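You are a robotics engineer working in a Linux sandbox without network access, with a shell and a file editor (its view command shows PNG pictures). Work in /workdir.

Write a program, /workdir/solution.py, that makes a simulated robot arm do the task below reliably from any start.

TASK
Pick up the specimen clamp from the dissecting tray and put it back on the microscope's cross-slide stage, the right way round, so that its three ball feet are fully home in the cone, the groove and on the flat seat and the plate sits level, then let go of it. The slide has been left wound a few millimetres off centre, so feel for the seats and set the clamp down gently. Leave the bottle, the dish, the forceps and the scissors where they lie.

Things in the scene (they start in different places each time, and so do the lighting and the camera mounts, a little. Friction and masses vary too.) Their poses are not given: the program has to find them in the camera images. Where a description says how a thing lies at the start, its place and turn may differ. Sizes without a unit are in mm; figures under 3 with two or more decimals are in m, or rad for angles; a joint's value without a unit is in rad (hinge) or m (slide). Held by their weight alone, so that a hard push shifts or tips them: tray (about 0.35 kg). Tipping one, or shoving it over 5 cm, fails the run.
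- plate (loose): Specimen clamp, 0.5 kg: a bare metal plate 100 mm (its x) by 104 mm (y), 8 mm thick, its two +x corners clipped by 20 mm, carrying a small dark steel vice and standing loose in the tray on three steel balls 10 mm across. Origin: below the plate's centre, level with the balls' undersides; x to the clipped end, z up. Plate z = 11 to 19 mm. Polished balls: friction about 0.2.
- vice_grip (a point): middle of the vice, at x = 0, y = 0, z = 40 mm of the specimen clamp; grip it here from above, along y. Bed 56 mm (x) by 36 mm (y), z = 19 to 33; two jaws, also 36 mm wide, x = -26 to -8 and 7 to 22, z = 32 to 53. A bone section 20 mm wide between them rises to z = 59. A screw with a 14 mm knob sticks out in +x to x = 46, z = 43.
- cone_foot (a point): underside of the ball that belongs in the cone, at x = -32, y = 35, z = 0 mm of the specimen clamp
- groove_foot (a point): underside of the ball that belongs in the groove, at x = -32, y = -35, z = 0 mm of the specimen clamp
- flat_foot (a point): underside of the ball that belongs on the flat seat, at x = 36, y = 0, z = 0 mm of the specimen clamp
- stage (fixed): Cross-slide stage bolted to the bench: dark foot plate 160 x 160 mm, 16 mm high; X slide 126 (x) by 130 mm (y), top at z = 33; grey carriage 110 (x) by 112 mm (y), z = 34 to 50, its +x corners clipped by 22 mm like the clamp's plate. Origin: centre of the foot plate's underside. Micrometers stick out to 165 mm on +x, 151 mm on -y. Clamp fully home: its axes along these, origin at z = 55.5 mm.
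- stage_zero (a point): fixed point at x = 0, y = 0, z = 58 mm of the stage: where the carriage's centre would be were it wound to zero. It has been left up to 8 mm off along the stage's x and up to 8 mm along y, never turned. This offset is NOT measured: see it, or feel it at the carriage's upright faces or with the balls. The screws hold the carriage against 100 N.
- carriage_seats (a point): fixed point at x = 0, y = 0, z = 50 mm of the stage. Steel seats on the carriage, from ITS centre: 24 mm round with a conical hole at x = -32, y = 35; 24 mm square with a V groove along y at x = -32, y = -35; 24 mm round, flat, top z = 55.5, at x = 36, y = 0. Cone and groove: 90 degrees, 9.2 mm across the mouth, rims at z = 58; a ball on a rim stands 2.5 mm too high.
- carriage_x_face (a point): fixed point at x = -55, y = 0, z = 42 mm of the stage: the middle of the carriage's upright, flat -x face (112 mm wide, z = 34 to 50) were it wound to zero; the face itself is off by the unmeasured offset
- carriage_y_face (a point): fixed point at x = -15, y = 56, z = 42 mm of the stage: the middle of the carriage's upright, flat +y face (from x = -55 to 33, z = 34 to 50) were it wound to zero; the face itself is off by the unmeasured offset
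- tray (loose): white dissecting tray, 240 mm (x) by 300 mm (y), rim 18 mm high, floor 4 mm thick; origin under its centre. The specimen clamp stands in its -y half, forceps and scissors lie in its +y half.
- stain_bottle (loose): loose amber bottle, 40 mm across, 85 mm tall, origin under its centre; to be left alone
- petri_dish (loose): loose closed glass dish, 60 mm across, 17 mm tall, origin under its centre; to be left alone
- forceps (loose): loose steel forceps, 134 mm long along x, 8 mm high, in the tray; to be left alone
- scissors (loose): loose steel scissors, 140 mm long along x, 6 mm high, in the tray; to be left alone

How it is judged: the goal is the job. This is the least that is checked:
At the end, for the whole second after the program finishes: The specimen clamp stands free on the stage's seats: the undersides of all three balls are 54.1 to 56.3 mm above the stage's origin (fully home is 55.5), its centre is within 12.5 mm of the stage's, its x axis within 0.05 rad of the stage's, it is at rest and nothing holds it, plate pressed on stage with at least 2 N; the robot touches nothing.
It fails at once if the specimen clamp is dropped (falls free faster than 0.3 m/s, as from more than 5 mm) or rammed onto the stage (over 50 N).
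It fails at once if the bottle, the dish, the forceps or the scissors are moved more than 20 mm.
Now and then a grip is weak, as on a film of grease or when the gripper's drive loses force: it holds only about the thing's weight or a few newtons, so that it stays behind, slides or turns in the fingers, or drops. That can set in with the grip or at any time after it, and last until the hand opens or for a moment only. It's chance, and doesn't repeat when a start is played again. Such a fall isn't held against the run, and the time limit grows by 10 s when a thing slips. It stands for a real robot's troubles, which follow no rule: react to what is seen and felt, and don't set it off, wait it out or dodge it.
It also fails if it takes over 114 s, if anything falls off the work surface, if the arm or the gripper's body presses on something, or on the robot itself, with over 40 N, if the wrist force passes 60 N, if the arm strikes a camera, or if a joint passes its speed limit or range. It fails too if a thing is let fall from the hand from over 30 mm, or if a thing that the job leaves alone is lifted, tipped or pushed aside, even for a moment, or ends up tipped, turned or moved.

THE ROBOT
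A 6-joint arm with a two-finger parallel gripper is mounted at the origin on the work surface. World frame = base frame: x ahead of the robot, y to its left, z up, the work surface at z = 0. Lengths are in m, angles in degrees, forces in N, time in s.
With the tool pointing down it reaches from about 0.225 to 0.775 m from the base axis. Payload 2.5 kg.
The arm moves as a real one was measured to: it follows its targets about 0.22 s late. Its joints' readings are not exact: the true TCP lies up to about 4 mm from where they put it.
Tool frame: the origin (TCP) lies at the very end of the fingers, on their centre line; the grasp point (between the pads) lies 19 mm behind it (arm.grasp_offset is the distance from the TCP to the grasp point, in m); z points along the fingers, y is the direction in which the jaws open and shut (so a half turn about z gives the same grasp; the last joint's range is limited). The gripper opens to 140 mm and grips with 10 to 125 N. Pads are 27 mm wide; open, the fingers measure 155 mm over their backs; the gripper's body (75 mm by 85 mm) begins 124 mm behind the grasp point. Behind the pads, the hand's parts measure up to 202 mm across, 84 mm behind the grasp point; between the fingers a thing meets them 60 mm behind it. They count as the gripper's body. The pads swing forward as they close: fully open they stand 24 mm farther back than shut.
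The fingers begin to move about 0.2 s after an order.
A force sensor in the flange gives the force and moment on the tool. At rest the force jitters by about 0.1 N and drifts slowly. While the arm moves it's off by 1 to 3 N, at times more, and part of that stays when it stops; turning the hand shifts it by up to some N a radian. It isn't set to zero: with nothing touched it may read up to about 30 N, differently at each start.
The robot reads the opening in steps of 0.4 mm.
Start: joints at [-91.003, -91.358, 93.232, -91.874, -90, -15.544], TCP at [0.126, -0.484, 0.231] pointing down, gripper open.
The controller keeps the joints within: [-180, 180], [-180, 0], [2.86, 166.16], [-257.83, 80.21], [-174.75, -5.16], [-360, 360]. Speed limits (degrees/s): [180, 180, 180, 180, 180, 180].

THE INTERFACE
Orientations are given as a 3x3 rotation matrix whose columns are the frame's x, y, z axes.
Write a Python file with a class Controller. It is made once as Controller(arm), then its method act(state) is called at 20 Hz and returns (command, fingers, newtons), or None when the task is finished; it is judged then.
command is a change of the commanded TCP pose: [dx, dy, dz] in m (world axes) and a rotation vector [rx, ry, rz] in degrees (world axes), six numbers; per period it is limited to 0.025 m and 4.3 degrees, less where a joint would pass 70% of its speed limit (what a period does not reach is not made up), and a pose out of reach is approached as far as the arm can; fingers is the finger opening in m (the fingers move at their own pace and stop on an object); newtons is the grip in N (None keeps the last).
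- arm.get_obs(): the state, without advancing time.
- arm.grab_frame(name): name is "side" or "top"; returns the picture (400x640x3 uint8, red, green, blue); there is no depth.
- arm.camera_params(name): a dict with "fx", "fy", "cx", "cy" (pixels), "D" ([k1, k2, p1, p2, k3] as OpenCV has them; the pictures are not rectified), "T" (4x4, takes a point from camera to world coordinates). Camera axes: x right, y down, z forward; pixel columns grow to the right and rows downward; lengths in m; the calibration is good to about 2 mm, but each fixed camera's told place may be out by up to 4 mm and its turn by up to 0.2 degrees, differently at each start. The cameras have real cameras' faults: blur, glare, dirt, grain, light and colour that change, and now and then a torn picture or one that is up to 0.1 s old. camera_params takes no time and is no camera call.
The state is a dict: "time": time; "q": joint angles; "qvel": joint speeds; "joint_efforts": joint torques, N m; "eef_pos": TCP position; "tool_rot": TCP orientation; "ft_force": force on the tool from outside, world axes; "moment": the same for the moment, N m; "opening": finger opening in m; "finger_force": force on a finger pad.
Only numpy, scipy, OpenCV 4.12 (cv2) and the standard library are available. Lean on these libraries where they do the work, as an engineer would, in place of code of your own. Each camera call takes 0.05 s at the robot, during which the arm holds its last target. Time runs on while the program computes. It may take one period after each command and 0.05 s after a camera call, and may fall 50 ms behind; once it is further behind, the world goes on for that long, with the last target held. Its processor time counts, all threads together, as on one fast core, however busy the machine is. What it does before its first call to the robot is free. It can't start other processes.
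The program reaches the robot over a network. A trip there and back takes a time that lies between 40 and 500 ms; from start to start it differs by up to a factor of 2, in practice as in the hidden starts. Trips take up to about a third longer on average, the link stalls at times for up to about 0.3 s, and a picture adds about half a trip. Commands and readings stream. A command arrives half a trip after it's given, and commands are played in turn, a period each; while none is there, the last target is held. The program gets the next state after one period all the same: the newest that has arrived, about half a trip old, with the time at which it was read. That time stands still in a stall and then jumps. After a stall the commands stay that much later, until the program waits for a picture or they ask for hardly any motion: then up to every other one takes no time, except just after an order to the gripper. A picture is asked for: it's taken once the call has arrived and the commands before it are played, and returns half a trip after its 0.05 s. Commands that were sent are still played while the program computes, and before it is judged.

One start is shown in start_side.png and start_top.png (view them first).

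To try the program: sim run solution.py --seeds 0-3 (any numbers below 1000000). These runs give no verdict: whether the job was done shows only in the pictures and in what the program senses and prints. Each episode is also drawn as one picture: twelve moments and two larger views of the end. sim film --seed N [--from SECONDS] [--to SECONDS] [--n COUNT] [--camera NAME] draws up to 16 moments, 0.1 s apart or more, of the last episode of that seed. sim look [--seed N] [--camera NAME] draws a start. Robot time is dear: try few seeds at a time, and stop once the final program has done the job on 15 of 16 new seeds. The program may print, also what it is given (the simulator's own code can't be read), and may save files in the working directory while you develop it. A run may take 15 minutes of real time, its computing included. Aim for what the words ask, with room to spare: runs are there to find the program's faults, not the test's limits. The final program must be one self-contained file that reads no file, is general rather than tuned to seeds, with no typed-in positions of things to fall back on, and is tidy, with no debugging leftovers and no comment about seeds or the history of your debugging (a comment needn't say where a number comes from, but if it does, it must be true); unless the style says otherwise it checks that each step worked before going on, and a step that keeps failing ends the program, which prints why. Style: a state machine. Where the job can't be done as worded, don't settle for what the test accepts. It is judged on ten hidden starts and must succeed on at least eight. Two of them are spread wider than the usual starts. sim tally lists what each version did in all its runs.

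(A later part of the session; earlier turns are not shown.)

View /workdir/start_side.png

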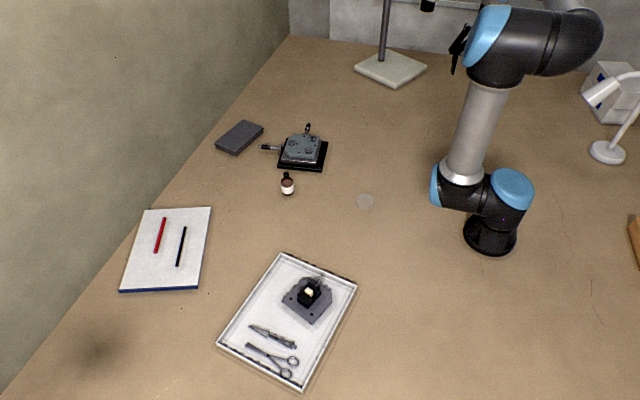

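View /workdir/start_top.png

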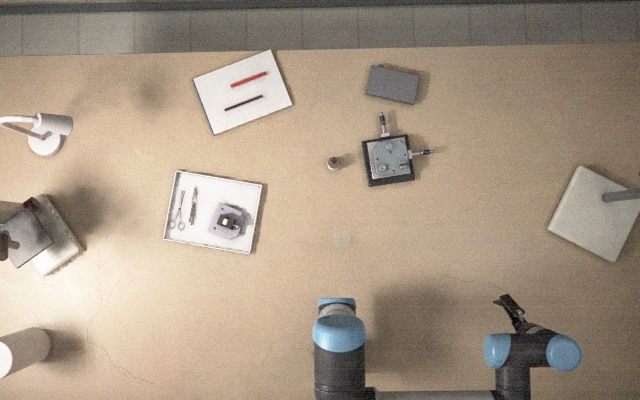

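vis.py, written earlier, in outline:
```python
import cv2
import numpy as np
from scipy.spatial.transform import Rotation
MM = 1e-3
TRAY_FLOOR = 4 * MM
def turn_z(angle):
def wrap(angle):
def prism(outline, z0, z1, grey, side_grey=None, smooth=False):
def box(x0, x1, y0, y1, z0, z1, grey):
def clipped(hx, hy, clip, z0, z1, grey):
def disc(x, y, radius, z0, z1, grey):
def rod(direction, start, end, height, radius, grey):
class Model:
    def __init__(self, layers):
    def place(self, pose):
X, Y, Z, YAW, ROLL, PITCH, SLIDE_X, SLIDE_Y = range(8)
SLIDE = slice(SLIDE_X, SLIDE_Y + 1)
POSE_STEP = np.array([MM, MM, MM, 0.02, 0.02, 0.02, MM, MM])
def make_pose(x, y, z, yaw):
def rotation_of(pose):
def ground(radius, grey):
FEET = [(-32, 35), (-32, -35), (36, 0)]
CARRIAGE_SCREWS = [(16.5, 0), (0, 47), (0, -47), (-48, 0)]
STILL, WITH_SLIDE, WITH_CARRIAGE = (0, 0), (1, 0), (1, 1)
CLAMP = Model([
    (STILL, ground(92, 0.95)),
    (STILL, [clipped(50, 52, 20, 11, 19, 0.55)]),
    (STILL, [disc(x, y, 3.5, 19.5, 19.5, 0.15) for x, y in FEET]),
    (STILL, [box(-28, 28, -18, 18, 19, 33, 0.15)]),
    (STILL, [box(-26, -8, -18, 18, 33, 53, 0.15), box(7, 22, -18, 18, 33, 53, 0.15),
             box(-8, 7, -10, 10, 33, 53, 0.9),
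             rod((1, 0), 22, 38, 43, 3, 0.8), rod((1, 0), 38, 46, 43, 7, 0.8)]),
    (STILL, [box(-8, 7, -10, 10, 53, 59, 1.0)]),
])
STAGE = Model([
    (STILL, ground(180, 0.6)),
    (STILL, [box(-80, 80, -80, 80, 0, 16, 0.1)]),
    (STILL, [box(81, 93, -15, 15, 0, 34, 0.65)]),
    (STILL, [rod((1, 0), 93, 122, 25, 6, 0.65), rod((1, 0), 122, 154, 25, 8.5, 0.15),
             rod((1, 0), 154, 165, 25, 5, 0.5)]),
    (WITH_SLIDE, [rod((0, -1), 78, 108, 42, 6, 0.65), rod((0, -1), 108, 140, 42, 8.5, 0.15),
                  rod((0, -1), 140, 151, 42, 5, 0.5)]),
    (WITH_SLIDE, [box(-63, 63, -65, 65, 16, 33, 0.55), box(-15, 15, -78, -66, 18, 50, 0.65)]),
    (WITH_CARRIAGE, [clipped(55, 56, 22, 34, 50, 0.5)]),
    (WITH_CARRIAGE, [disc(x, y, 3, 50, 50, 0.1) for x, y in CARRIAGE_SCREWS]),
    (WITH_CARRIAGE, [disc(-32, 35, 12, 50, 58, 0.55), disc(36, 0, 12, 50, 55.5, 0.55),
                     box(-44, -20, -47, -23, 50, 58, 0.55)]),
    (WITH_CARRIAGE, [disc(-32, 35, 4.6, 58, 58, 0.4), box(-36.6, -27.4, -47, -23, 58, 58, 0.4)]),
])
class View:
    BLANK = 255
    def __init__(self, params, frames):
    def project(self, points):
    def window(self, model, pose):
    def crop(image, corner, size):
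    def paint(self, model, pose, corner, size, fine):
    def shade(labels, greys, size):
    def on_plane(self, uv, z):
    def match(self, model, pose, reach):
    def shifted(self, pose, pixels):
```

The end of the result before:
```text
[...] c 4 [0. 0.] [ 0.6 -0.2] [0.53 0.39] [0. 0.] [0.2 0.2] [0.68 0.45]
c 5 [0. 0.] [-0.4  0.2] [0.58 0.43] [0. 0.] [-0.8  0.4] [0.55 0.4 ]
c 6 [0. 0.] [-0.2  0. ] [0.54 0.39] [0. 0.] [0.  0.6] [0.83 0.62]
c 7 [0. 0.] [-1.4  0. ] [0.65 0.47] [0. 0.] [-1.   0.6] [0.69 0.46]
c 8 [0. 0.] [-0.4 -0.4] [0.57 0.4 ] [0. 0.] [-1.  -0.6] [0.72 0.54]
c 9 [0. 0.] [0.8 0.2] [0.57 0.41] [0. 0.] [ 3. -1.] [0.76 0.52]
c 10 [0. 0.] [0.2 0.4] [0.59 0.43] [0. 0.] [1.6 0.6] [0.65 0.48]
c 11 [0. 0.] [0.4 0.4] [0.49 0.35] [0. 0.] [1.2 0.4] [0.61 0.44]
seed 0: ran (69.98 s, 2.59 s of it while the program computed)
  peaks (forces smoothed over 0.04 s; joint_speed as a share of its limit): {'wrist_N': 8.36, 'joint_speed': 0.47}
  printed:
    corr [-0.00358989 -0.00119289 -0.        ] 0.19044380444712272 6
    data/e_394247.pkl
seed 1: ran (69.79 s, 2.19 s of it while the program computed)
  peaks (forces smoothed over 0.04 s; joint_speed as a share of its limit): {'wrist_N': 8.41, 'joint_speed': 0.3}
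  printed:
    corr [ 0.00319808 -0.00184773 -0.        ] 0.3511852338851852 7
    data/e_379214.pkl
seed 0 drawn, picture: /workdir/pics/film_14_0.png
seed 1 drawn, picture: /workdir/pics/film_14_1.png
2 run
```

```bash
cd /workdir; cat > a1.py <<'E'
import pickle,glob
from vis import *
np.set_printoptions(precision=2,suppress=True,linewidth=200)
T=[]
for f in sorted(glob.glob('data/e_*')):
    d=pickle.load(open(f,'rb'));L=d['log'];G=d['info']['g'][0];R=turn_z(G[3]);print(f)
    for i,l in enumerate(L):
        if (i%(5 if l['tag'] in('close','lift','touch','open') else 12)==0 and l['tag'][:1]!='w') or i+1<len(L) and L[i+1]['tag']!=l['tag'] or l['tag'][:1]=='w' and np.any(L[i+1]['cmd']!=l['cmd']):
            print('%.2f'%l['time'],l['tag'],(l['cmd']-G[:3])@R*1e3,(l['eef_pos']-l['cmd'])@R*1e3,(l['ft_force']-L[0]['ft_force'])@R,((l['moment']-L[0]['moment'])@R*1e3).round(),'%.1f %.1f'%(l['opening']*1e3,l['finger_force']))
    for n in('top','side'):
        row=[]
        for k,(fr,st) in d['pics'].items():
            v=View(d['cam'][n],fr[n]);uv=v.project(G[:3]+[0,0,.08])[0].round()
            row.append(cv2.resize(cv2.getRectSubPix(v.colour.astype(np.uint8),(121,121),tuple(uv)),(484,484),interpolation=cv2.INTER_CUBIC)[...,::-1])
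        T.append(np.hstack(row))
cv2.imwrite('pics/e.png',np.vstack(T))
E
python3 a1.py
```

View /workdir/pics/e.png

View /workdir/pics/film_14_0.png

```text
data/e_379214.pkl
0.00  [-529.7  -241.63  231.2 ] [0. 0. 0.] [0. 0. 0.] [0. 0. 0.] 139.9 0.0
5.67 go [-505.36 -219.06  226.69] [-24.33 -22.56   4.51] [0.19 0.23 0.11] [ 2.  0. -1.] 139.9 0.0
6.27 go [-440.9  -159.29  214.76] [-74.23 -68.89  13.75] [-0.43  0.12  0.37] [-31.  -0.  -8.] 70.1 0.0
6.86 go [-349.16  -74.23  197.78] [-113.62 -105.79   21.24] [ 1.22  0.92 -0.08] [-32.  11.  -5.] 70.1 0.0
7.46 go [-242.98   24.22  178.13] [-134.94 -126.28   25.32] [1.96 0.31 1.15] [-28.  17. -11.] 70.1 0.0
8.07 go [-135.19  124.15  158.17] [-138.11 -129.91   25.8 ] [ 2.22  3.63 -0.03] [-14.  21. -41.] 70.1 0.0
8.68 go [-38.63 213.68 140.3 ] [-125.17 -118.01   23.48] [ 3.2   2.95 -0.79] [-12.  41. -33.] 70.1 0.0
9.28 go [ 33.85 280.88 126.88] [-96.04 -90.47  18.25] [4.87 4.7  0.44] [  1.  36. -31.] 70.1 0.0
9.88 go [ 69.42 313.86 120.3 ] [-52.94 -49.78  10.11] [4.64 5.47 0.57] [ 21.  44. -14.] 70.1 0.0
9.97 go [ 71.04 315.37 120.  ] [-44.96 -42.28   8.6 ] [ 4.24  5.64 -0.82] [ 11.  36. -17.] 70.1 0.0
10.47 down [ 71.04 315.37 103.75] [-7.96 -7.51 17.76] [ 5.14  6.05 -0.09] [ -4.  24. -23.] 70.1 0.0
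11.03 down [ 71.04 315.37  57.75] [-0.02 -0.08 56.01] [4.85 6.5  0.89] [-19.  66. -26.] 70.1 0.0
11.68 down [ 71.04 315.37  31.  ] [ 0.11 -0.01 39.65] [4.54 5.78 0.13] [ -5.  60. -36.] 70.1 0.0
12.28 down [ 71.04 315.37  31.  ] [-0.03  0.    3.56] [4.83 6.48 0.16] [-21.  41. -13.] 70.1 0.0
12.88 down [ 71.04 315.37  31.  ] [-0.    0.01  0.01] [4.87 6.8  0.83] [ -8.  58. -17.] 70.1 0.0
13.13 down [ 71.04 315.37  31.  ] [-0.01  0.   -0.  ] [4.51 6.3  1.28] [-24.  42. -15.] 70.1 0.0
13.32 close [ 71.04 315.37  31.  ] [-0.  0.  0.] [4.86 6.53 0.76] [-22.  61. -24.] 70.1 0.0
13.58 close [ 71.04 315.37  31.  ] [-0.  0.  0.] [4.27 6.55 0.98] [ -3.  43. -36.] 70.1 0.0
13.81 close [ 71.04 315.37  31.  ] [-0.  0.  0.] [4.66 6.58 0.74] [-23.  55.  -6.] 70.1 0.0
14.07 close [ 71.04 315.37  31.  ] [ 0.42 -0.02  0.45] [3.66 6.79 6.8 ] [ 81. 376. -28.] 32.3 79.6
14.32 close [ 71.04 315.37  31.  ] [0.61 0.04 0.58] [6.13 7.38 5.92] [ 261. -399.  -52.] 32.3 79.7
14.55 close [ 71.04 315.37  31.  ] [0.61 0.04 0.58] [5.92 7.29 5.78] [ 247. -389.  -51.] 32.3 79.7
14.80 close [ 71.04 315.37  31.  ] [0.61 0.04 0.58] [5.83 7.56 5.66] [ 245. -387.  -50.] 32.3 79.7
15.07 close [ 71.04 315.37  31.  ] [0.61 0.04 0.58] [6.2  7.54 5.74] [ 262. -399.  -36.] 32.3 79.7
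15.32 close [ 71.04 315.37  31.  ] [0.6  0.04 0.58] [6.24 7.43 5.7 ] [ 251. -384.  -44.] 32.3 79.7
15.52 close [ 71.04 315.37  31.  ] [0.61 0.04 0.58] [6.18 7.26 5.69] [ 256. -396.  -35.] 32.3 79.7
15.68 close [ 71.04 315.37  31.  ] [0.6  0.04 0.58] [5.89 7.16 6.03] [ 263. -384.  -49.] 32.3 79.7
15.83 lift [ 71.04 315.37  32.04] [ 0.61  0.04 -0.46] [6.03 7.33 5.96] [ 270. -398.  -52.] 32.3 79.7
16.07 lift [ 71.04 315.37  36.5 ] [ 0.61  0.04 -4.92] [5.89 7.43 5.76] [ 281. -375.  -50.] 32.3 79.7
16.33 lift [ 71.04 315.37  40.51] [ 0.6   0.04 -8.91] [6.31 7.27 5.22] [ 231. -482.  -28.] 32.3 79.7
16.58 lift [ 71.04 315.37  41.  ] [-0.3   0.04 -8.78] [ 4.66  6.51 -5.28] [ 15. 109. -12.] 32.3 79.0
16.82 lift [ 71.04 315.37  41.  ] [-0.42  0.06 -5.05] [ 4.47  6.38 -5.56] [  7.  81. -34.] 32.3 78.9
17.07 lift [ 71.04 315.37  41.  ] [-0.38  0.05 -1.47] [ 4.68  6.06 -5.68] [ -6.  72. -40.] 32.3 78.9
17.32 lift [ 71.04 315.37  41.  ] [-0.4   0.06 -0.59] [ 4.58  6.7  -5.58] [ -1.  91. -16.] 32.3 78.9
17.58 lift [ 71.04 315.37  41.  ] [-0.42  0.06 -0.5 ] [ 5.14  6.37 -5.45] [  8.  70. -19.] 32.3 78.9
17.82 lift [ 71.04 315.37  41.  ] [-0.42  0.06 -0.49] [ 4.8   6.57 -5.65] [ -8.  65. -22.] 32.3 78.9
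17.93 lift [ 71.04 315.37  41.  ] [-0.42  0.06 -0.49] [ 4.64  6.47 -5.43] [ 25.  83. -13.] 32.3 78.9
18.28 carry [ 71.04 315.37  54.79] [ -0.41   0.06 -14.28] [ 4.83  6.43 -4.97] [  1.  75. -19.] 32.3 78.9
18.88 carry [ 71.04 315.37 110.53] [ -0.47   0.06 -63.79] [ 4.83  6.06 -5.62] [ -3.  83. -22.] 32.3 78.9
19.48 carry [ 71.   315.15 141.  ] [ -0.16   0.24 -47.01] [ 4.75  6.24 -5.75] [  7.  75. -22.] 32.3 78.9
20.07 carry [ 64.  283.9 141. ] [ 6.82 31.49 -3.94] [ 4.01  6.45 -4.99] [  7.  93. -35.] 32.3 78.9
20.67 carry [ 48.58 214.94 141.  ] [18.02 81.93 -0.52] [ 4.59  5.96 -5.16] [ 54.  79. -12.] 32.3 78.9
21.27 carry [ 29.66 130.36 141.  ] [ 23.72 106.64  -0.48] [ 3.83  3.17 -5.83] [ 9. 40.  1.] 32.3 79.0
21.86 carry [ 12.18  52.21 141.  ] [ 23.28 104.17  -0.47] [-1.17  0.19 -4.14] [-14.  18.  -3.] 32.3 79.0
22.45 carry [  1.07   2.56 141.  ] [16.27 72.98 -0.48] [-5.07  0.5  -5.2 ] [-88.  -7.  24.] 32.3 79.0
23.07 carry [ -0.55  -4.68 141.  ] [ 3.79 17.93 -0.5 ] [-7.81  4.14 -5.14] [-100.   19.   55.] 32.3 79.0
23.67 carry [ -0.55  -4.68 141.  ] [-0.2   0.5  -0.52] [-8.52  4.43 -5.17] [-74.  16.  73.] 32.3 79.0
23.77 carry [ -0.55  -4.68 141.  ] [-0.23  0.33 -0.5 ] [-8.24  4.67 -5.  ] [-83.   0.  82.] 32.3 79.0
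27.52 lower [ -0.55  -4.68 122.76] [-0.26  0.23 17.74] [-8.24  4.37 -5.22] [-71.  -3.  74.] 32.3 79.0
28.12 lower [-0.55 -4.68 93.45] [-0.22  0.19 34.96] [-8.1   4.06 -4.21] [-67.  -2.  77.] 32.3 79.0
28.72 lower [-0.55 -4.68 92.5 ] [-0.25  0.22  5.07] [-8.56  3.98 -4.8 ] [-80.  -4.  89.] 32.3 79.0
32.72 lower [-0.16 -5.11 92.03] [-0.67  0.68 -0.02] [-8.3   4.62 -4.82] [-78.  13.  76.] 32.3 79.0
33.28 lower [ 1.92 -7.43 89.5 ] [-2.68  2.93  2.44] [-8.14  4.26 -4.97] [-62.  28.  76.] 32.3 79.0
33.92 lower [ 1.92 -7.43 89.5 ] [-0.34  0.31 -0.44] [-8.88  4.41 -4.85] [-40.   3.  80.] 32.3 79.0
33.98 lower [ 1.92 -7.43 89.5 ] [-0.31  0.29 -0.46] [-8.93  4.54 -4.87] [-52.  19.  70.] 32.3 79.0
34.20 touch [ 1.92 -7.43 89.34] [-0.29  0.26 -0.33] [-9.01  4.29 -5.15] [-56.  11.  74.] 32.3 79.0
34.48 touch [ 1.92 -7.43 89.14] [-0.29  0.26 -0.14] [-8.75  4.35 -5.04] [-51.  17.  79.] 32.3 79.0
34.71 touch [ 1.92 -7.43 88.94] [-0.29  0.26  0.05] [-9.22  3.99 -4.86] [-82.   2.  86.] 32.3 79.0
34.98 touch [ 1.92 -7.43 88.74] [-0.29  0.25  0.08] [-8.67  4.18 -4.59] [-78.  15.  74.] 32.3 79.0
35.23 touch [ 1.92 -7.43 88.54] [-0.29  0.26  0.1 ] [-8.94  4.22 -4.83] [-90.  22.  66.] 32.3 79.0
35.46 touch [ 1.92 -7.43 88.34] [-0.29  0.26  0.11] [-8.58  4.18 -4.79] [-63.  32.  93.] 32.3 79.0
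35.73 touch [ 1.92 -7.43 88.14] [-0.29  0.26  0.1 ] [-8.99  4.32 -4.98] [-70.  22.  71.] 32.3 79.0
35.97 touch [ 1.92 -7.43 87.94] [-0.28  0.25  0.11] [-9.02  4.05 -4.74] [-61.   9.  81.] 32.3 79.0
36.22 touch [ 1.92 -7.43 87.74] [-0.28  0.26  0.11] [-8.97  4.37 -4.83] [-53.  18.  73.] 32.3 79.0
36.43 touch [ 1.92 -7.43 87.54] [-0.29  0.25  0.11] [-8.98  4.1  -4.78] [-78.  21. 102.] 32.3 79.0
36.73 touch [ 1.92 -7.43 87.34] [-0.29  0.26  0.07] [-8.57  4.56 -4.68] [-66.  -8.  71.] 32.3 79.0
36.97 touch [ 1.92 -7.43 87.14] [-0.28  0.25  0.08] [-8.52  4.26 -4.47] [-77.  -1.  75.] 32.3 79.0
37.20 touch [ 1.92 -7.43 86.94] [-0.29  0.26  0.1 ] [-8.53  3.84 -4.88] [-63.   6.  70.] 32.3 79.0
37.48 touch [ 1.92 -7.43 86.74] [-0.28  0.25  0.08] [-8.85  4.05 -4.63] [-63.  11.  80.] 32.3 79.0
37.72 touch [ 1.92 -7.43 86.54] [-0.29  0.25  0.09] [-8.47  4.28 -5.02] [-76.   2.  90.] 32.3 79.0
37.96 touch [ 1.92 -7.43 86.34] [-0.29  0.26  0.1 ] [-8.78  4.11 -4.55] [-85.  22.  73.] 32.3 79.0
38.22 touch [ 1.92 -7.43 86.14] [-0.29  0.25  0.09] [-8.93  4.24 -4.81] [-66.  12.  85.] 32.3 78.9
38.47 touch [ 1.92 -7.43 85.94] [-0.29  0.25  0.09] [-8.9   4.04 -4.83] [-70.  26.  86.] 32.3 78.9
38.73 touch [ 1.92 -7.43 85.74] [-0.29  0.24  0.09] [-8.76  4.11 -4.53] [-85.  46.  99.] 32.3 78.9
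38.97 touch [ 1.92 -7.43 85.54] [-0.29  0.19  0.14] [-8.88  3.45 -3.96] [-141.  121.   97.] 32.3 78.9
39.21 touch [ 1.92 -7.43 85.34] [-0.3   0.14  0.2 ] [-9.    3.63 -3.36] [-191.  255.  128.] 32.3 79.0
39.48 touch [ 1.92 -7.43 85.14] [-0.32  0.07  0.24] [-9.36  3.35 -2.51] [-236.  437.  124.] 32.3 79.0
39.62 touch [ 1.92 -7.43 85.02] [-0.31  0.06  0.29] [-9.64  3.54 -1.15] [-169.  521.  123.] 32.3 79.1
39.85 hold [ 1.92 -7.43 85.02] [-0.3  -0.02  0.19] [-9.75  3.54 -0.7 ] [-232.  661.  146.] 32.3 79.2
40.51 hold [ 1.92 -7.43 85.02] [-0.32 -0.17 -0.03] [-10.7    3.39   1.45] [-333. 1022.  135.] 32.3 79.4
41.08 hold [ 1.92 -7.43 85.02] [-0.32 -0.17 -0.04] [-11.18   3.34   1.62] [-307. 1019.  107.] 32.3 79.4
41.61 hold [ 1.92 -7.43 85.02] [-0.32 -0.17 -0.04] [-10.93   3.4    1.72] [-317. 1009.  133.] 32.3 79.4
42.67 w0+1 [ 2.17 -7.43 85.02] [-0.45 -0.13 -0.08] [-11.47   3.63   1.8 ] [-246. 1354.  142.] 32.3 79.4
43.73 w0+1 [ 2.42 -7.43 85.02] [-0.58 -0.17 -0.11] [-12.73   3.31   1.68] [-284. 1750.  119.] 32.3 79.4
44.74 w0-1 [ 2.17 -7.43 85.02] [-0.46 -0.21 -0.08] [-11.65   3.05   1.3 ] [-432. 1410.  154.] 32.3 79.4
45.82 w0-1 [ 1.92 -7.43 85.02] [-0.32 -0.21 -0.04] [-10.7    2.51   1.23] [-459.  977.  135.] 32.3 79.4
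46.88 w0-1 [ 1.67 -7.43 85.02] [-0.26 -0.22 -0.05] [-10.04   2.53   0.26] [-554.  698.  154.] 32.3 79.4
47.92 w0-1 [ 1.42 -7.43 85.02] [-0.25 -0.21 -0.11] [-9.78  2.18 -0.61] [-651.  582.  148.] 32.3 79.4
48.98 w0+1 [ 1.67 -7.43 85.02] [-0.37 -0.18 -0.13] [-10.37   2.77   0.14] [-538.  911.  141.] 32.3 79.4
50.02 w0+1 [ 1.92 -7.43 85.02] [-0.51 -0.17 -0.18] [-11.68   2.84   0.22] [-495. 1291.  155.] 32.3 79.3
51.08 w1+1 [ 1.92 -7.18 85.02] [-0.5  -0.34 -0.14] [-11.63   1.66   0.  ] [-861. 1281.  181.] 32.3 79.3
52.11 w1+1 [ 1.92 -6.93 85.02] [-0.47 -0.45 -0.09] [-11.25   0.62  -0.28] [-1118.  1181.   223.] 32.3 79.3
53.17 w1-1 [ 1.92 -7.18 85.02] [-0.48 -0.33 -0.11] [-11.54   1.51   0.39] [-843. 1284.  196.] 32.3 79.3
54.21 w1-1 [ 1.92 -7.43 85.02] [-0.47 -0.18 -0.13] [-11.43   2.72   0.94] [-452. 1301.  170.] 32.3 79.2
55.27 w1-1 [ 1.92 -7.68 85.02] [-0.46 -0.09 -0.16] [-11.39   3.96   0.98] [-245. 1260.  121.] 32.3 79.3
56.30 w1-1 [ 1.92 -7.93 85.02] [-0.46 -0.02 -0.19] [-11.51   4.33   0.45] [-150. 1234.   80.] 32.3 79.3
57.36 w1+1 [ 1.92 -7.68 85.02] [-0.44 -0.16 -0.16] [-11.31   3.26   0.28] [-433. 1120.  103.] 32.3 79.3
58.42 w1+1 [ 1.92 -7.43 85.02] [-0.45 -0.3  -0.14] [-11.05   2.05  -0.28] [-821. 1108.  160.] 32.3 79.3
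58.47 open [ 1.92 -7.43 85.02] [-0.45 -0.3  -0.14] [-11.     2.13  -0.29] [-815. 1081.  147.] 32.3 79.3
58.73 open [ 1.92 -7.43 85.02] [-0.45 -0.3  -0.14] [-11.03   2.26  -0.54] [-862. 1096.  152.] 32.3 79.3
58.96 open [ 1.92 -7.43 85.02] [-0.45 -0.3  -0.14] [-10.94   2.2   -0.49] [-836. 1091.  149.] 32.3 79.3
59.21 open [ 1.92 -7.43 85.02] [-0.17 -0.03 -0.15] [-8.43  4.43  0.59] [-63.   7.  93.] 44.1 0.0
59.43 open [ 1.92 -7.43 85.02] [-0. -0. -0.] [-8.42  4.2   0.19] [-74.  41.  71.] 59.9 0.0
59.73 open [ 1.92 -7.43 85.02] [-0.    0.   -0.01] [-8.66  4.16  0.14] [-71.  29. 107.] 59.9 0.0
59.98 open [ 1.92 -7.43 85.02] [-0. -0.  0.] [-8.28  4.16  0.37] [-73.  19.  87.] 59.9 0.0
60.22 open [ 1.92 -7.43 85.02] [-0. -0. -0.] [-8.84  3.86  0.48] [-68.   9.  93.] 59.9 0.0
60.42 open [ 1.92 -7.43 85.02] [ 0. -0.  0.] [-8.68  4.04  0.28] [-89.  18.  77.] 59.9 0.0
60.91 away [  1.92  -7.43 130.16] [  0.     0.01 -45.14] [-8.61  3.68  0.14] [-59.  39.  90.] 59.9 0.0
61.51 away [  1.92  -7.43 202.66] [  0.07  -0.06 -91.03] [-8.74  2.77 -0.35] [-63.  24.  96.] 59.9 0.0
62.12 away [-32.02 -27.69 207.13] [ 34.18  20.05 -18.46] [-7.87  2.96  0.11] [-60.  14.  86.] 59.9 0.0
62.71 away [-135.72  -89.58  213.56] [120.66  71.92  -7.6 ] [-7.33  3.93 -0.37] [-41. -27.  90.] 59.9 0.0
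63.32 away [-263.2  -165.67  221.46] [159.7   94.5   -9.78] [-7.47  3.76 -0.24] [-54. -19.  81.] 59.9 0.0
63.92 away [-366.9  -227.57  227.89] [139.05  81.81  -8.56] [-7.79  3.64  0.37] [-81.  23.  72.] 59.9 0.0
64.52 away [-400.84 -247.82  230.  ] [58.98 34.46 -3.62] [-8.21  4.26  0.03] [-92.  48.  85.] 59.9 0.0
data/e_394247.pkl
0.00  [-360.62 -501.59  231.2 ] [0. 0. 0.] [0. 0. 0.] [0. 0. 0.] 139.9 0.0
5.83 go [-355.25 -467.5   226.32] [ -5.34 -33.96   4.85] [ 0.05 -0.12 -0.09] [-11. -11.  12.] 139.9 0.0
6.42 go [-341.11 -377.8   213.49] [-15.5  -98.76  14.14] [-1.57 -0.8  -0.49] [-53.  37.  -7.] 70.1 0.0
7.01 go [-321.18 -251.27  195.4 ] [ -22.85 -147.65   21.32] [-2.29 -1.52  0.39] [-84.  67.  -0.] 70.1 0.0
7.62 go [-298.4  -106.71  174.72] [ -26.42 -173.48   25.01] [-4.66 -2.18 -0.35] [-154.  128.  -23.] 70.1 0.0
8.22 go [-275.75   37.05  154.16] [ -25.98 -174.18   24.94] [-7.34 -4.09  0.85] [-231.  183.  -17.] 70.1 0.0
8.77 go [-256.19  161.23  136.4 ] [ -24.95 -167.51   24.06] [-7.02 -6.27 -0.36] [-318.  193.   -3.] 70.1 0.0
9.43 go [-242.67  247.02  124.13] [ -16.42 -110.17   16.05] [-9.07 -9.35  0.99] [-431.  182.  -16.] 70.1 0.0
9.97 go [-238.12  275.88  120.  ] [ -7.47 -49.99   7.32] [-10.08 -11.5   -0.17] [-479.  143.   -8.] 70.1 0.0
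10.03 down [-238.12  275.88  119.76] [ -6.55 -43.84   6.66] [ -9.54 -10.51  -1.45] [-479.  155.   -9.] 70.1 0.0
10.62 down [-238.12  275.88   89.45] [-0.32 -2.17 30.81] [ -8.65 -12.47   0.31] [-509.  125.  -10.] 70.1 0.0
11.22 down [-238.12  275.88   44.16] [ 0.1   0.04 54.37] [ -9.64 -11.99  -0.73] [-526.  144.  -18.] 70.1 0.0
11.81 down [-238.12  275.88   31.  ] [ 0.08  0.04 22.76] [ -8.77 -12.33   0.26] [-530.  121.   18.] 70.1 0.0
12.37 down [-238.12  275.88   31.  ] [-0.02 -0.02  0.74] [ -8.76 -11.89   0.35] [-474.  146.    1.] 70.1 0.0
12.97 down [-238.12  275.88   31.  ] [ 0.  0. -0.] [ -8.93 -11.79   0.29] [-491.  143.   -6.] 70.1 0.0
13.11 down [-238.12  275.88   31.  ] [0. 0. 0.] [ -8.78 -11.84   0.24] [-517.  148.  -17.] 70.1 0.0
13.19 close [-238.12  275.88   31.  ] [ 0.01  0.   -0.  ] [ -8.69 -11.76   0.25] [-493.  133.   -4.] 70.1 0.0
13.47 close [-238.12  275.88   31.  ] [ 0.01  0.   -0.  ] [ -8.86 -12.22   0.28] [-509.  141.  -19.] 70.1 0.0
13.72 close [-238.12  275.88   31.  ] [ 0.01  0.   -0.  ] [ -9.22 -12.35   0.5 ] [-511.  133.    2.] 70.1 0.0
13.97 close [-238.12  275.88   31.  ] [0.18 0.13 0.24] [-10.85 -15.29  15.47] [-1155.   841.  -226.] 32.7 68.6
14.22 close [-238.12  275.88   31.  ] [0.64 0.29 0.57] [ -7.13 -10.78   4.85] [-196. -499.    3.] 32.3 79.2
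14.47 close [-238.12  275.88   31.  ] [0.64 0.29 0.57] [ -7.02 -11.11   4.9 ] [-229. -523.   17.] 32.3 79.2
14.70 close [-238.12  275.88   31.  ] [0.64 0.29 0.57] [ -6.9  -11.27   5.23] [-228. -515.  -13.] 32.3 79.2
14.97 close [-238.12  275.88   31.  ] [0.64 0.29 0.57] [ -7.13 -11.22   4.98] [-216. -511.   -7.] 32.3 79.2
15.22 close [-238.12  275.88   31.  ] [0.64 0.28 0.56] [ -7.05 -11.05   4.69] [-204. -498.   -7.] 32.3 79.2
15.47 close [-238.12  275.88   31.  ] [0.64 0.29 0.57] [ -7.02 -11.15   4.58] [-211. -482.  -11.] 32.3 79.2
15.62 close [-238.12  275.88   31.  ] [0.64 0.28 0.56] [ -7.05 -10.74   4.72] [-216. -498.  -14.] 32.3 79.2
15.72 lift [-238.12  275.88   31.49] [0.64 0.28 0.07] [ -7.19 -11.3    4.86] [-216. -527.  -14.] 32.3 79.2
15.97 lift [-238.12  275.88   35.5 ] [ 0.64  0.28 -3.94] [ -7.45 -10.88   4.88] [-219. -507.   -5.] 32.3 79.2
16.23 lift [-238.12  275.88   39.96] [ 0.64  0.28 -8.38] [ -6.83 -10.93   4.16] [-164. -552.   -7.] 32.3 79.2
16.40 lift [-238.12  275.88   41.  ] [ 0.1   0.03 -9.14] [ -8.75 -12.08  -2.91] [-380.  -42.    6.] 32.3 78.6
16.72 lift [-238.12  275.88   41.  ] [-0.38 -0.2  -4.89] [ -9.18 -11.53  -5.81] [-490.  124.  -11.] 32.3 78.5
16.95 lift [-238.12  275.88   41.  ] [-0.36 -0.18 -1.56] [ -8.41 -12.43  -5.95] [-523.  130.   -6.] 32.3 78.5
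17.22 lift [-238.12  275.88   41.  ] [-0.38 -0.19 -0.59] [ -8.54 -12.23  -6.05] [-521.  134.    0.] 32.3 78.5
17.47 lift [-238.12  275.88   41.  ] [-0.38 -0.2  -0.49] [ -8.42 -12.58  -5.84] [-520.  140.   -3.] 32.3 78.5
17.71 lift [-238.12  275.88   41.  ] [-0.38 -0.2  -0.48] [ -8.7  -12.64  -6.08] [-527.  129.  -16.] 32.3 78.5
17.84 lift [-238.12  275.88   41.  ] [-0.38 -0.2  -0.48] [ -8.7  -12.16  -6.01] [-523.  135.   -9.] 32.3 78.5
18.43 carry [-238.12  275.88   71.47] [ -0.39  -0.2  -30.95] [ -8.61 -12.22  -5.74] [-519.  108.  -12.] 32.3 78.5
19.00 carry [-238.12  275.88  127.21] [ -0.34  -0.18 -65.43] [ -8.78 -13.17  -6.35] [-537.  122.   -5.] 32.3 78.5
19.61 carry [-233.7   270.92  141.  ] [ -4.6    4.88 -24.  ] [ -8.64 -11.42  -6.31] [-519.  127.  -25.] 32.3 78.5
20.20 carry [-193.92  226.39  141.  ] [-42.51  47.12  -0.89] [ -8.84 -12.16  -5.47] [-456.  181.  -15.] 32.3 78.5
20.79 carry [-129.8  154.6  141. ] [-75.44  84.23  -0.51] [ -7.84 -15.73  -5.59] [-545.   91.   -7.] 32.3 78.5
21.43 carry [-62.21  78.91 141.  ] [-79.8   89.49  -0.53] [ -2.54 -18.49  -5.79] [-639. -161.    6.] 32.3 78.5
22.02 carry [-12.    22.69 141.  ] [-61.97  69.56  -0.5 ] [  4.34 -19.52  -5.26] [-570. -404.   33.] 32.3 78.5
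22.62 carry [  1.69   7.36 141.  ] [-21.39  23.82  -0.58] [  9.14 -17.26  -5.52] [-419. -518.   52.] 32.3 78.5
23.19 carry [  1.69   7.36 141.  ] [-1.02  0.77 -0.66] [ 10.34 -14.62  -5.49] [-328. -528.   44.] 32.3 78.5
23.48 carry [  1.69   7.36 141.  ] [-0.42  0.09 -0.64] [ 10.61 -14.45  -5.53] [-315. -503.   30.] 32.3 78.5
26.86 lower [  1.69   7.36 131.03] [-0.36  0.02  9.34] [ 10.37 -14.22  -5.46] [-318. -487.   46.] 32.3 78.5
27.45 lower [ 1.69  7.36 97.94] [-0.36  0.03 39.18] [ 10.83 -14.54  -4.91] [-300. -508.   26.] 32.3 78.5
28.04 lower [ 1.69  7.36 92.5 ] [-0.33  0.02 19.03] [ 11.22 -14.64  -4.43] [-336. -517.   39.] 32.3 78.5
28.42 lower [ 1.69  7.36 92.5 ] [-0.44  0.03  2.38] [ 10.36 -14.53  -4.72] [-303. -516.   35.] 32.3 78.5
32.38 lower [-1.3   5.04 89.5 ] [2.58 2.35 2.37] [ 11.08 -14.3   -5.49] [-305. -523.   48.] 32.3 78.5
33.01 lower [-1.3   5.04 89.5 ] [-0.2   0.19 -0.42] [ 10.47 -14.75  -4.93] [-318. -514.   18.] 32.3 78.5
33.27 lower [-1.3   5.04 89.5 ] [-0.39  0.04 -0.6 ] [ 11.21 -14.28  -4.95] [-329. -499.   24.] 32.3 78.5
33.42 touch [-1.3   5.04 89.38] [-0.4   0.04 -0.5 ] [ 11.   -14.54  -4.87] [-329. -517.   19.] 32.3 78.5
33.64 touch [-1.3   5.04 89.18] [-0.4   0.03 -0.3 ] [ 11.02 -14.33  -4.87] [-319. -507.   41.] 32.3 78.5
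33.92 touch [-1.3   5.04 88.98] [-0.4   0.02 -0.12] [ 10.78 -14.15  -4.43] [-324. -519.   37.] 32.3 78.5
34.17 touch [-1.3   5.04 88.78] [-0.4   0.04 -0.05] [ 10.82 -14.4   -4.27] [-310. -525.   31.] 32.3 78.5
34.42 touch [-1.3   5.04 88.58] [-0.41  0.03 -0.07] [ 11.08 -14.6   -4.87] [-338. -518.   33.] 32.3 78.5
34.67 touch [-1.3   5.04 88.38] [-0.41  0.02 -0.09] [ 10.91 -14.4   -4.59] [-328. -501.   28.] 32.3 78.5
34.92 touch [-1.3   5.04 88.18] [-0.4   0.03 -0.08] [ 11.02 -14.42  -4.73] [-321. -517.   31.] 32.3 78.5
35.16 touch [-1.3   5.04 87.98] [-0.41  0.03 -0.08] [ 11.32 -14.67  -4.78] [-330. -508.   44.] 32.3 78.5
35.40 touch [-1.3   5.04 87.78] [-0.41  0.04 -0.06] [ 10.99 -14.65  -4.93] [-321. -505.   39.] 32.3 78.5
35.67 touch [-1.3   5.04 87.58] [-0.41  0.03 -0.08] [ 11.18 -14.81  -4.79] [-320. -507.   45.] 32.3 78.5
35.90 touch [-1.3   5.04 87.38] [-0.41  0.04 -0.06] [ 10.79 -14.81  -4.51] [-331. -514.   40.] 32.3 78.5
36.16 touch [-1.3   5.04 87.18] [-0.41  0.04 -0.06] [ 10.83 -14.65  -4.69] [-322. -508.   48.] 32.3 78.5
36.40 touch [-1.3   5.04 86.98] [-0.41  0.04 -0.04] [ 11.16 -14.49  -4.82] [-325. -501.   37.] 32.3 78.5
36.62 touch [-1.3   5.04 86.78] [-0.41  0.04 -0.03] [ 10.68 -14.71  -4.99] [-333. -504.   32.] 32.3 78.5
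36.92 touch [-1.3   5.04 86.58] [-0.41  0.04 -0.07] [ 10.88 -14.55  -4.75] [-331. -520.   43.] 32.3 78.5
37.12 touch [-1.3   5.04 86.38] [-0.41  0.03 -0.01] [ 10.95 -14.4   -5.02] [-329. -514.   34.] 32.3 78.5
37.42 touch [-1.3   5.04 86.18] [-0.41  0.02 -0.07] [ 11.17 -14.61  -4.62] [-327. -520.   48.] 32.3 78.5
37.67 touch [-1.3   5.04 85.98] [-0.41  0.04 -0.07] [ 11.07 -14.77  -4.61] [-336. -489.   44.] 32.3 78.5
37.90 touch [-1.3   5.04 85.78] [-0.41  0.03 -0.05] [ 10.76 -14.87  -4.37] [-338. -502.   33.] 32.3 78.5
38.13 touch [-1.3   5.04 85.58] [-0.41  0.04 -0.03] [ 10.77 -14.91  -4.68] [-343. -524.   45.] 32.3 78.5
38.38 touch [-1.3   5.04 85.38] [-0.4   0.03 -0.02] [ 11.5  -14.97  -4.66] [-350. -549.   35.] 32.3 78.5
38.67 touch [-1.3   5.04 85.18] [-0.34  0.03  0.01] [ 11.27 -14.56  -4.14] [-301. -594.   26.] 32.3 78.6
38.90 touch [-1.3   5.04 84.98] [-0.29  0.04  0.09] [ 11.71 -14.63  -3.47] [-259. -635.   28.] 32.3 78.7
39.16 touch [-1.3   5.04 84.78] [-0.22  0.05  0.15] [ 11.7  -14.47  -3.27] [-215. -731.   17.] 32.3 78.8
39.42 touch [-1.3   5.04 84.58] [-0.14  0.07  0.22] [ 11.94 -14.32  -2.36] [-160. -822.   -3.] 32.3 78.8
39.66 touch [-1.3   5.04 84.38] [-0.07  0.08  0.31] [ 12.17 -14.02  -2.11] [-100. -890.    8.] 32.3 78.8
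39.82 touch [-1.3   5.04 84.26] [-0.02  0.09  0.35] [ 12.56 -13.91  -1.39] [ -51. -961.  -18.] 32.3 78.9
40.23 hold [-1.3   5.04 84.26] [0.1  0.12 0.15] [ 12.59 -13.76  -1.03] [   19. -1094.   -41.] 32.3 78.9
40.82 hold [-1.3   5.04 84.26] [0.2  0.14 0.01] [ 13.53 -13.16  -0.23] [   76. -1228.   -68.] 32.3 78.9
41.42 hold [-1.3   5.04 84.26] [0.2  0.14 0.01] [ 13.09 -13.65  -0.24] [   84. -1222.   -50.] 32.3 78.9
41.82 hold [-1.3   5.04 84.26] [0.2  0.15 0.02] [ 13.18 -13.87  -0.4 ] [  122. -1214.   -41.] 32.3 78.9
42.87 w0+1 [-1.05  5.04 84.26] [ 0.12  0.17 -0.07] [ 13.18 -13.21  -0.83] [  132. -1141.   -46.] 32.3 79.0
43.88 w0+1 [-0.8   5.04 84.26] [ 0.03  0.19 -0.15] [ 12.69 -13.57  -1.49] [  149. -1050.   -62.] 32.3 79.0
44.95 w0-1 [-1.05  5.04 84.26] [ 0.17  0.17 -0.11] [ 13.49 -13.36  -1.66] [  155. -1430.   -65.] 32.3 78.9
46.02 w0-1 [-1.3   5.04 84.26] [ 0.28  0.16 -0.05] [ 14.01 -13.56  -2.02] [  134. -1721.  -100.] 32.3 78.8
47.07 w0-1 [-1.55  5.04 84.26] [0.38 0.15 0.03] [ 14.61 -13.46  -1.58] [  171. -1843.  -116.] 32.3 78.8
48.12 w0-1 [-1.8   5.04 84.26] [0.45 0.15 0.11] [ 14.83 -13.4   -0.85] [  181. -1972.  -123.] 32.3 78.8
49.13 w0+1 [-1.55  5.04 84.26] [0.32 0.15 0.06] [ 14.22 -13.52  -0.27] [  163. -1587.  -105.] 32.3 78.8
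50.23 w0+1 [-1.3   5.04 84.26] [0.19 0.17 0.02] [ 13.21 -13.72  -0.4 ] [  169. -1211.   -76.] 32.3 78.9
51.27 w1+1 [-1.29  5.29 84.26] [0.2  0.07 0.  ] [ 13.38 -14.09  -0.51] [  -78. -1265.   -56.] 32.3 78.9
52.31 w1+1 [-1.29  5.54 84.26] [ 0.22 -0.04 -0.02] [ 13.55 -15.03  -1.45] [ -277. -1384.   -20.] 32.3 78.9
53.38 w1-1 [-1.29  5.29 84.26] [ 0.23  0.08 -0.02] [ 13.73 -14.19  -1.6 ] [  -63. -1418.   -73.] 32.3 78.9
54.39 w1-1 [-1.3   5.04 84.26] [ 0.22  0.23 -0.03] [ 13.65 -13.17  -1.33] [  304. -1475.  -101.] 32.3 78.9
55.48 w1-1 [-1.3   4.79 84.26] [ 0.22  0.34 -0.03] [ 13.78 -12.18  -1.27] [  500. -1498.  -126.] 32.3 78.9
56.51 w1-1 [-1.3   4.54 84.26] [ 0.23  0.41 -0.01] [ 13.98 -12.41  -1.18] [  693. -1470.  -128.] 32.3 78.9
57.56 w1+1 [-1.3   4.79 84.26] [ 0.22  0.31 -0.01] [ 13.58 -12.65  -1.28] [  482. -1441.   -93.] 32.3 78.9
58.62 w1+1 [-1.3   5.04 84.26] [0.24 0.15 0.  ] [ 13.42 -13.82  -1.07] [  105. -1416.   -94.] 32.3 78.9
58.67 open [-1.3   5.04 84.26] [ 0.23  0.14 -0.01] [ 13.53 -13.89  -1.28] [  109. -1409.   -72.] 32.3 78.9
58.92 open [-1.3   5.04 84.26] [0.23 0.15 0.  ] [ 13.64 -13.54  -1.07] [  113. -1411.   -57.] 32.3 78.9
59.16 open [-1.3   5.04 84.26] [0.23 0.15 0.  ] [ 13.62 -13.7   -0.96] [  123. -1419.   -81.] 32.3 78.9
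59.42 open [-1.3   5.04 84.26] [-0.01  0.01 -0.06] [ 10.79 -14.61   0.16] [-330. -547.   58.] 57.9 0.0
59.67 open [-1.3   5.04 84.26] [ 0.    0.01 -0.  ] [ 11.22 -14.63   0.41] [-316. -528.   34.] 59.9 0.0
59.92 open [-1.3   5.04 84.26] [-0.    0.01 -0.01] [ 11.18 -14.25   0.61] [-305. -540.   37.] 59.9 0.0
60.13 open [-1.3   5.04 84.26] [ 0.    0.   -0.01] [ 11.23 -14.43   0.3 ] [-324. -530.   38.] 59.9 0.0
60.42 open [-1.3   5.04 84.26] [ 0.    0.   -0.01] [ 10.64 -14.8    0.24] [-341. -514.   37.] 59.9 0.0
60.62 open [-1.3   5.04 84.26] [ 0.    0.01 -0.  ] [ 11.1  -14.27   0.35] [-334. -516.   30.] 59.9 0.0
61.22 away [ -1.3    5.04 144.26] [ -0.    -0.   -59.96] [ 10.83 -14.39   0.29] [-317. -543.   36.] 59.9 0.0
61.82 away [ -1.3    5.04 204.26] [  0.24  -0.02 -74.92] [ 10.54 -14.6   -0.38] [-323. -531.   35.] 59.9 0.0
62.40 away [-27.65 -39.99 206.94] [26.61 45.   -9.2 ] [ 10.77 -14.26   0.64] [-305. -519.   48.] 59.9 0.0
62.99 away [ -90.49 -147.37  213.32] [ 73.37 125.06  -7.45] [ 10.83 -13.89  -0.22] [-278. -554.   61.] 59.9 0.0
63.62 away [-165.49 -275.53  220.94] [ 89.84 152.01  -8.86] [ 11.13 -13.95  -0.52] [-292. -540.   53.] 59.9 0.0
64.22 away [-228.33 -382.91  227.32] [ 79.96 134.72  -7.95] [ 10.76 -14.04   0.43] [-321. -529.   56.] 59.9 0.0
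64.78 away [-254.69 -427.94  230.  ] [42.22 70.84 -4.23] [ 10.87 -14.28   0.68] [-333. -527.   37.] 59.9 0.0
```

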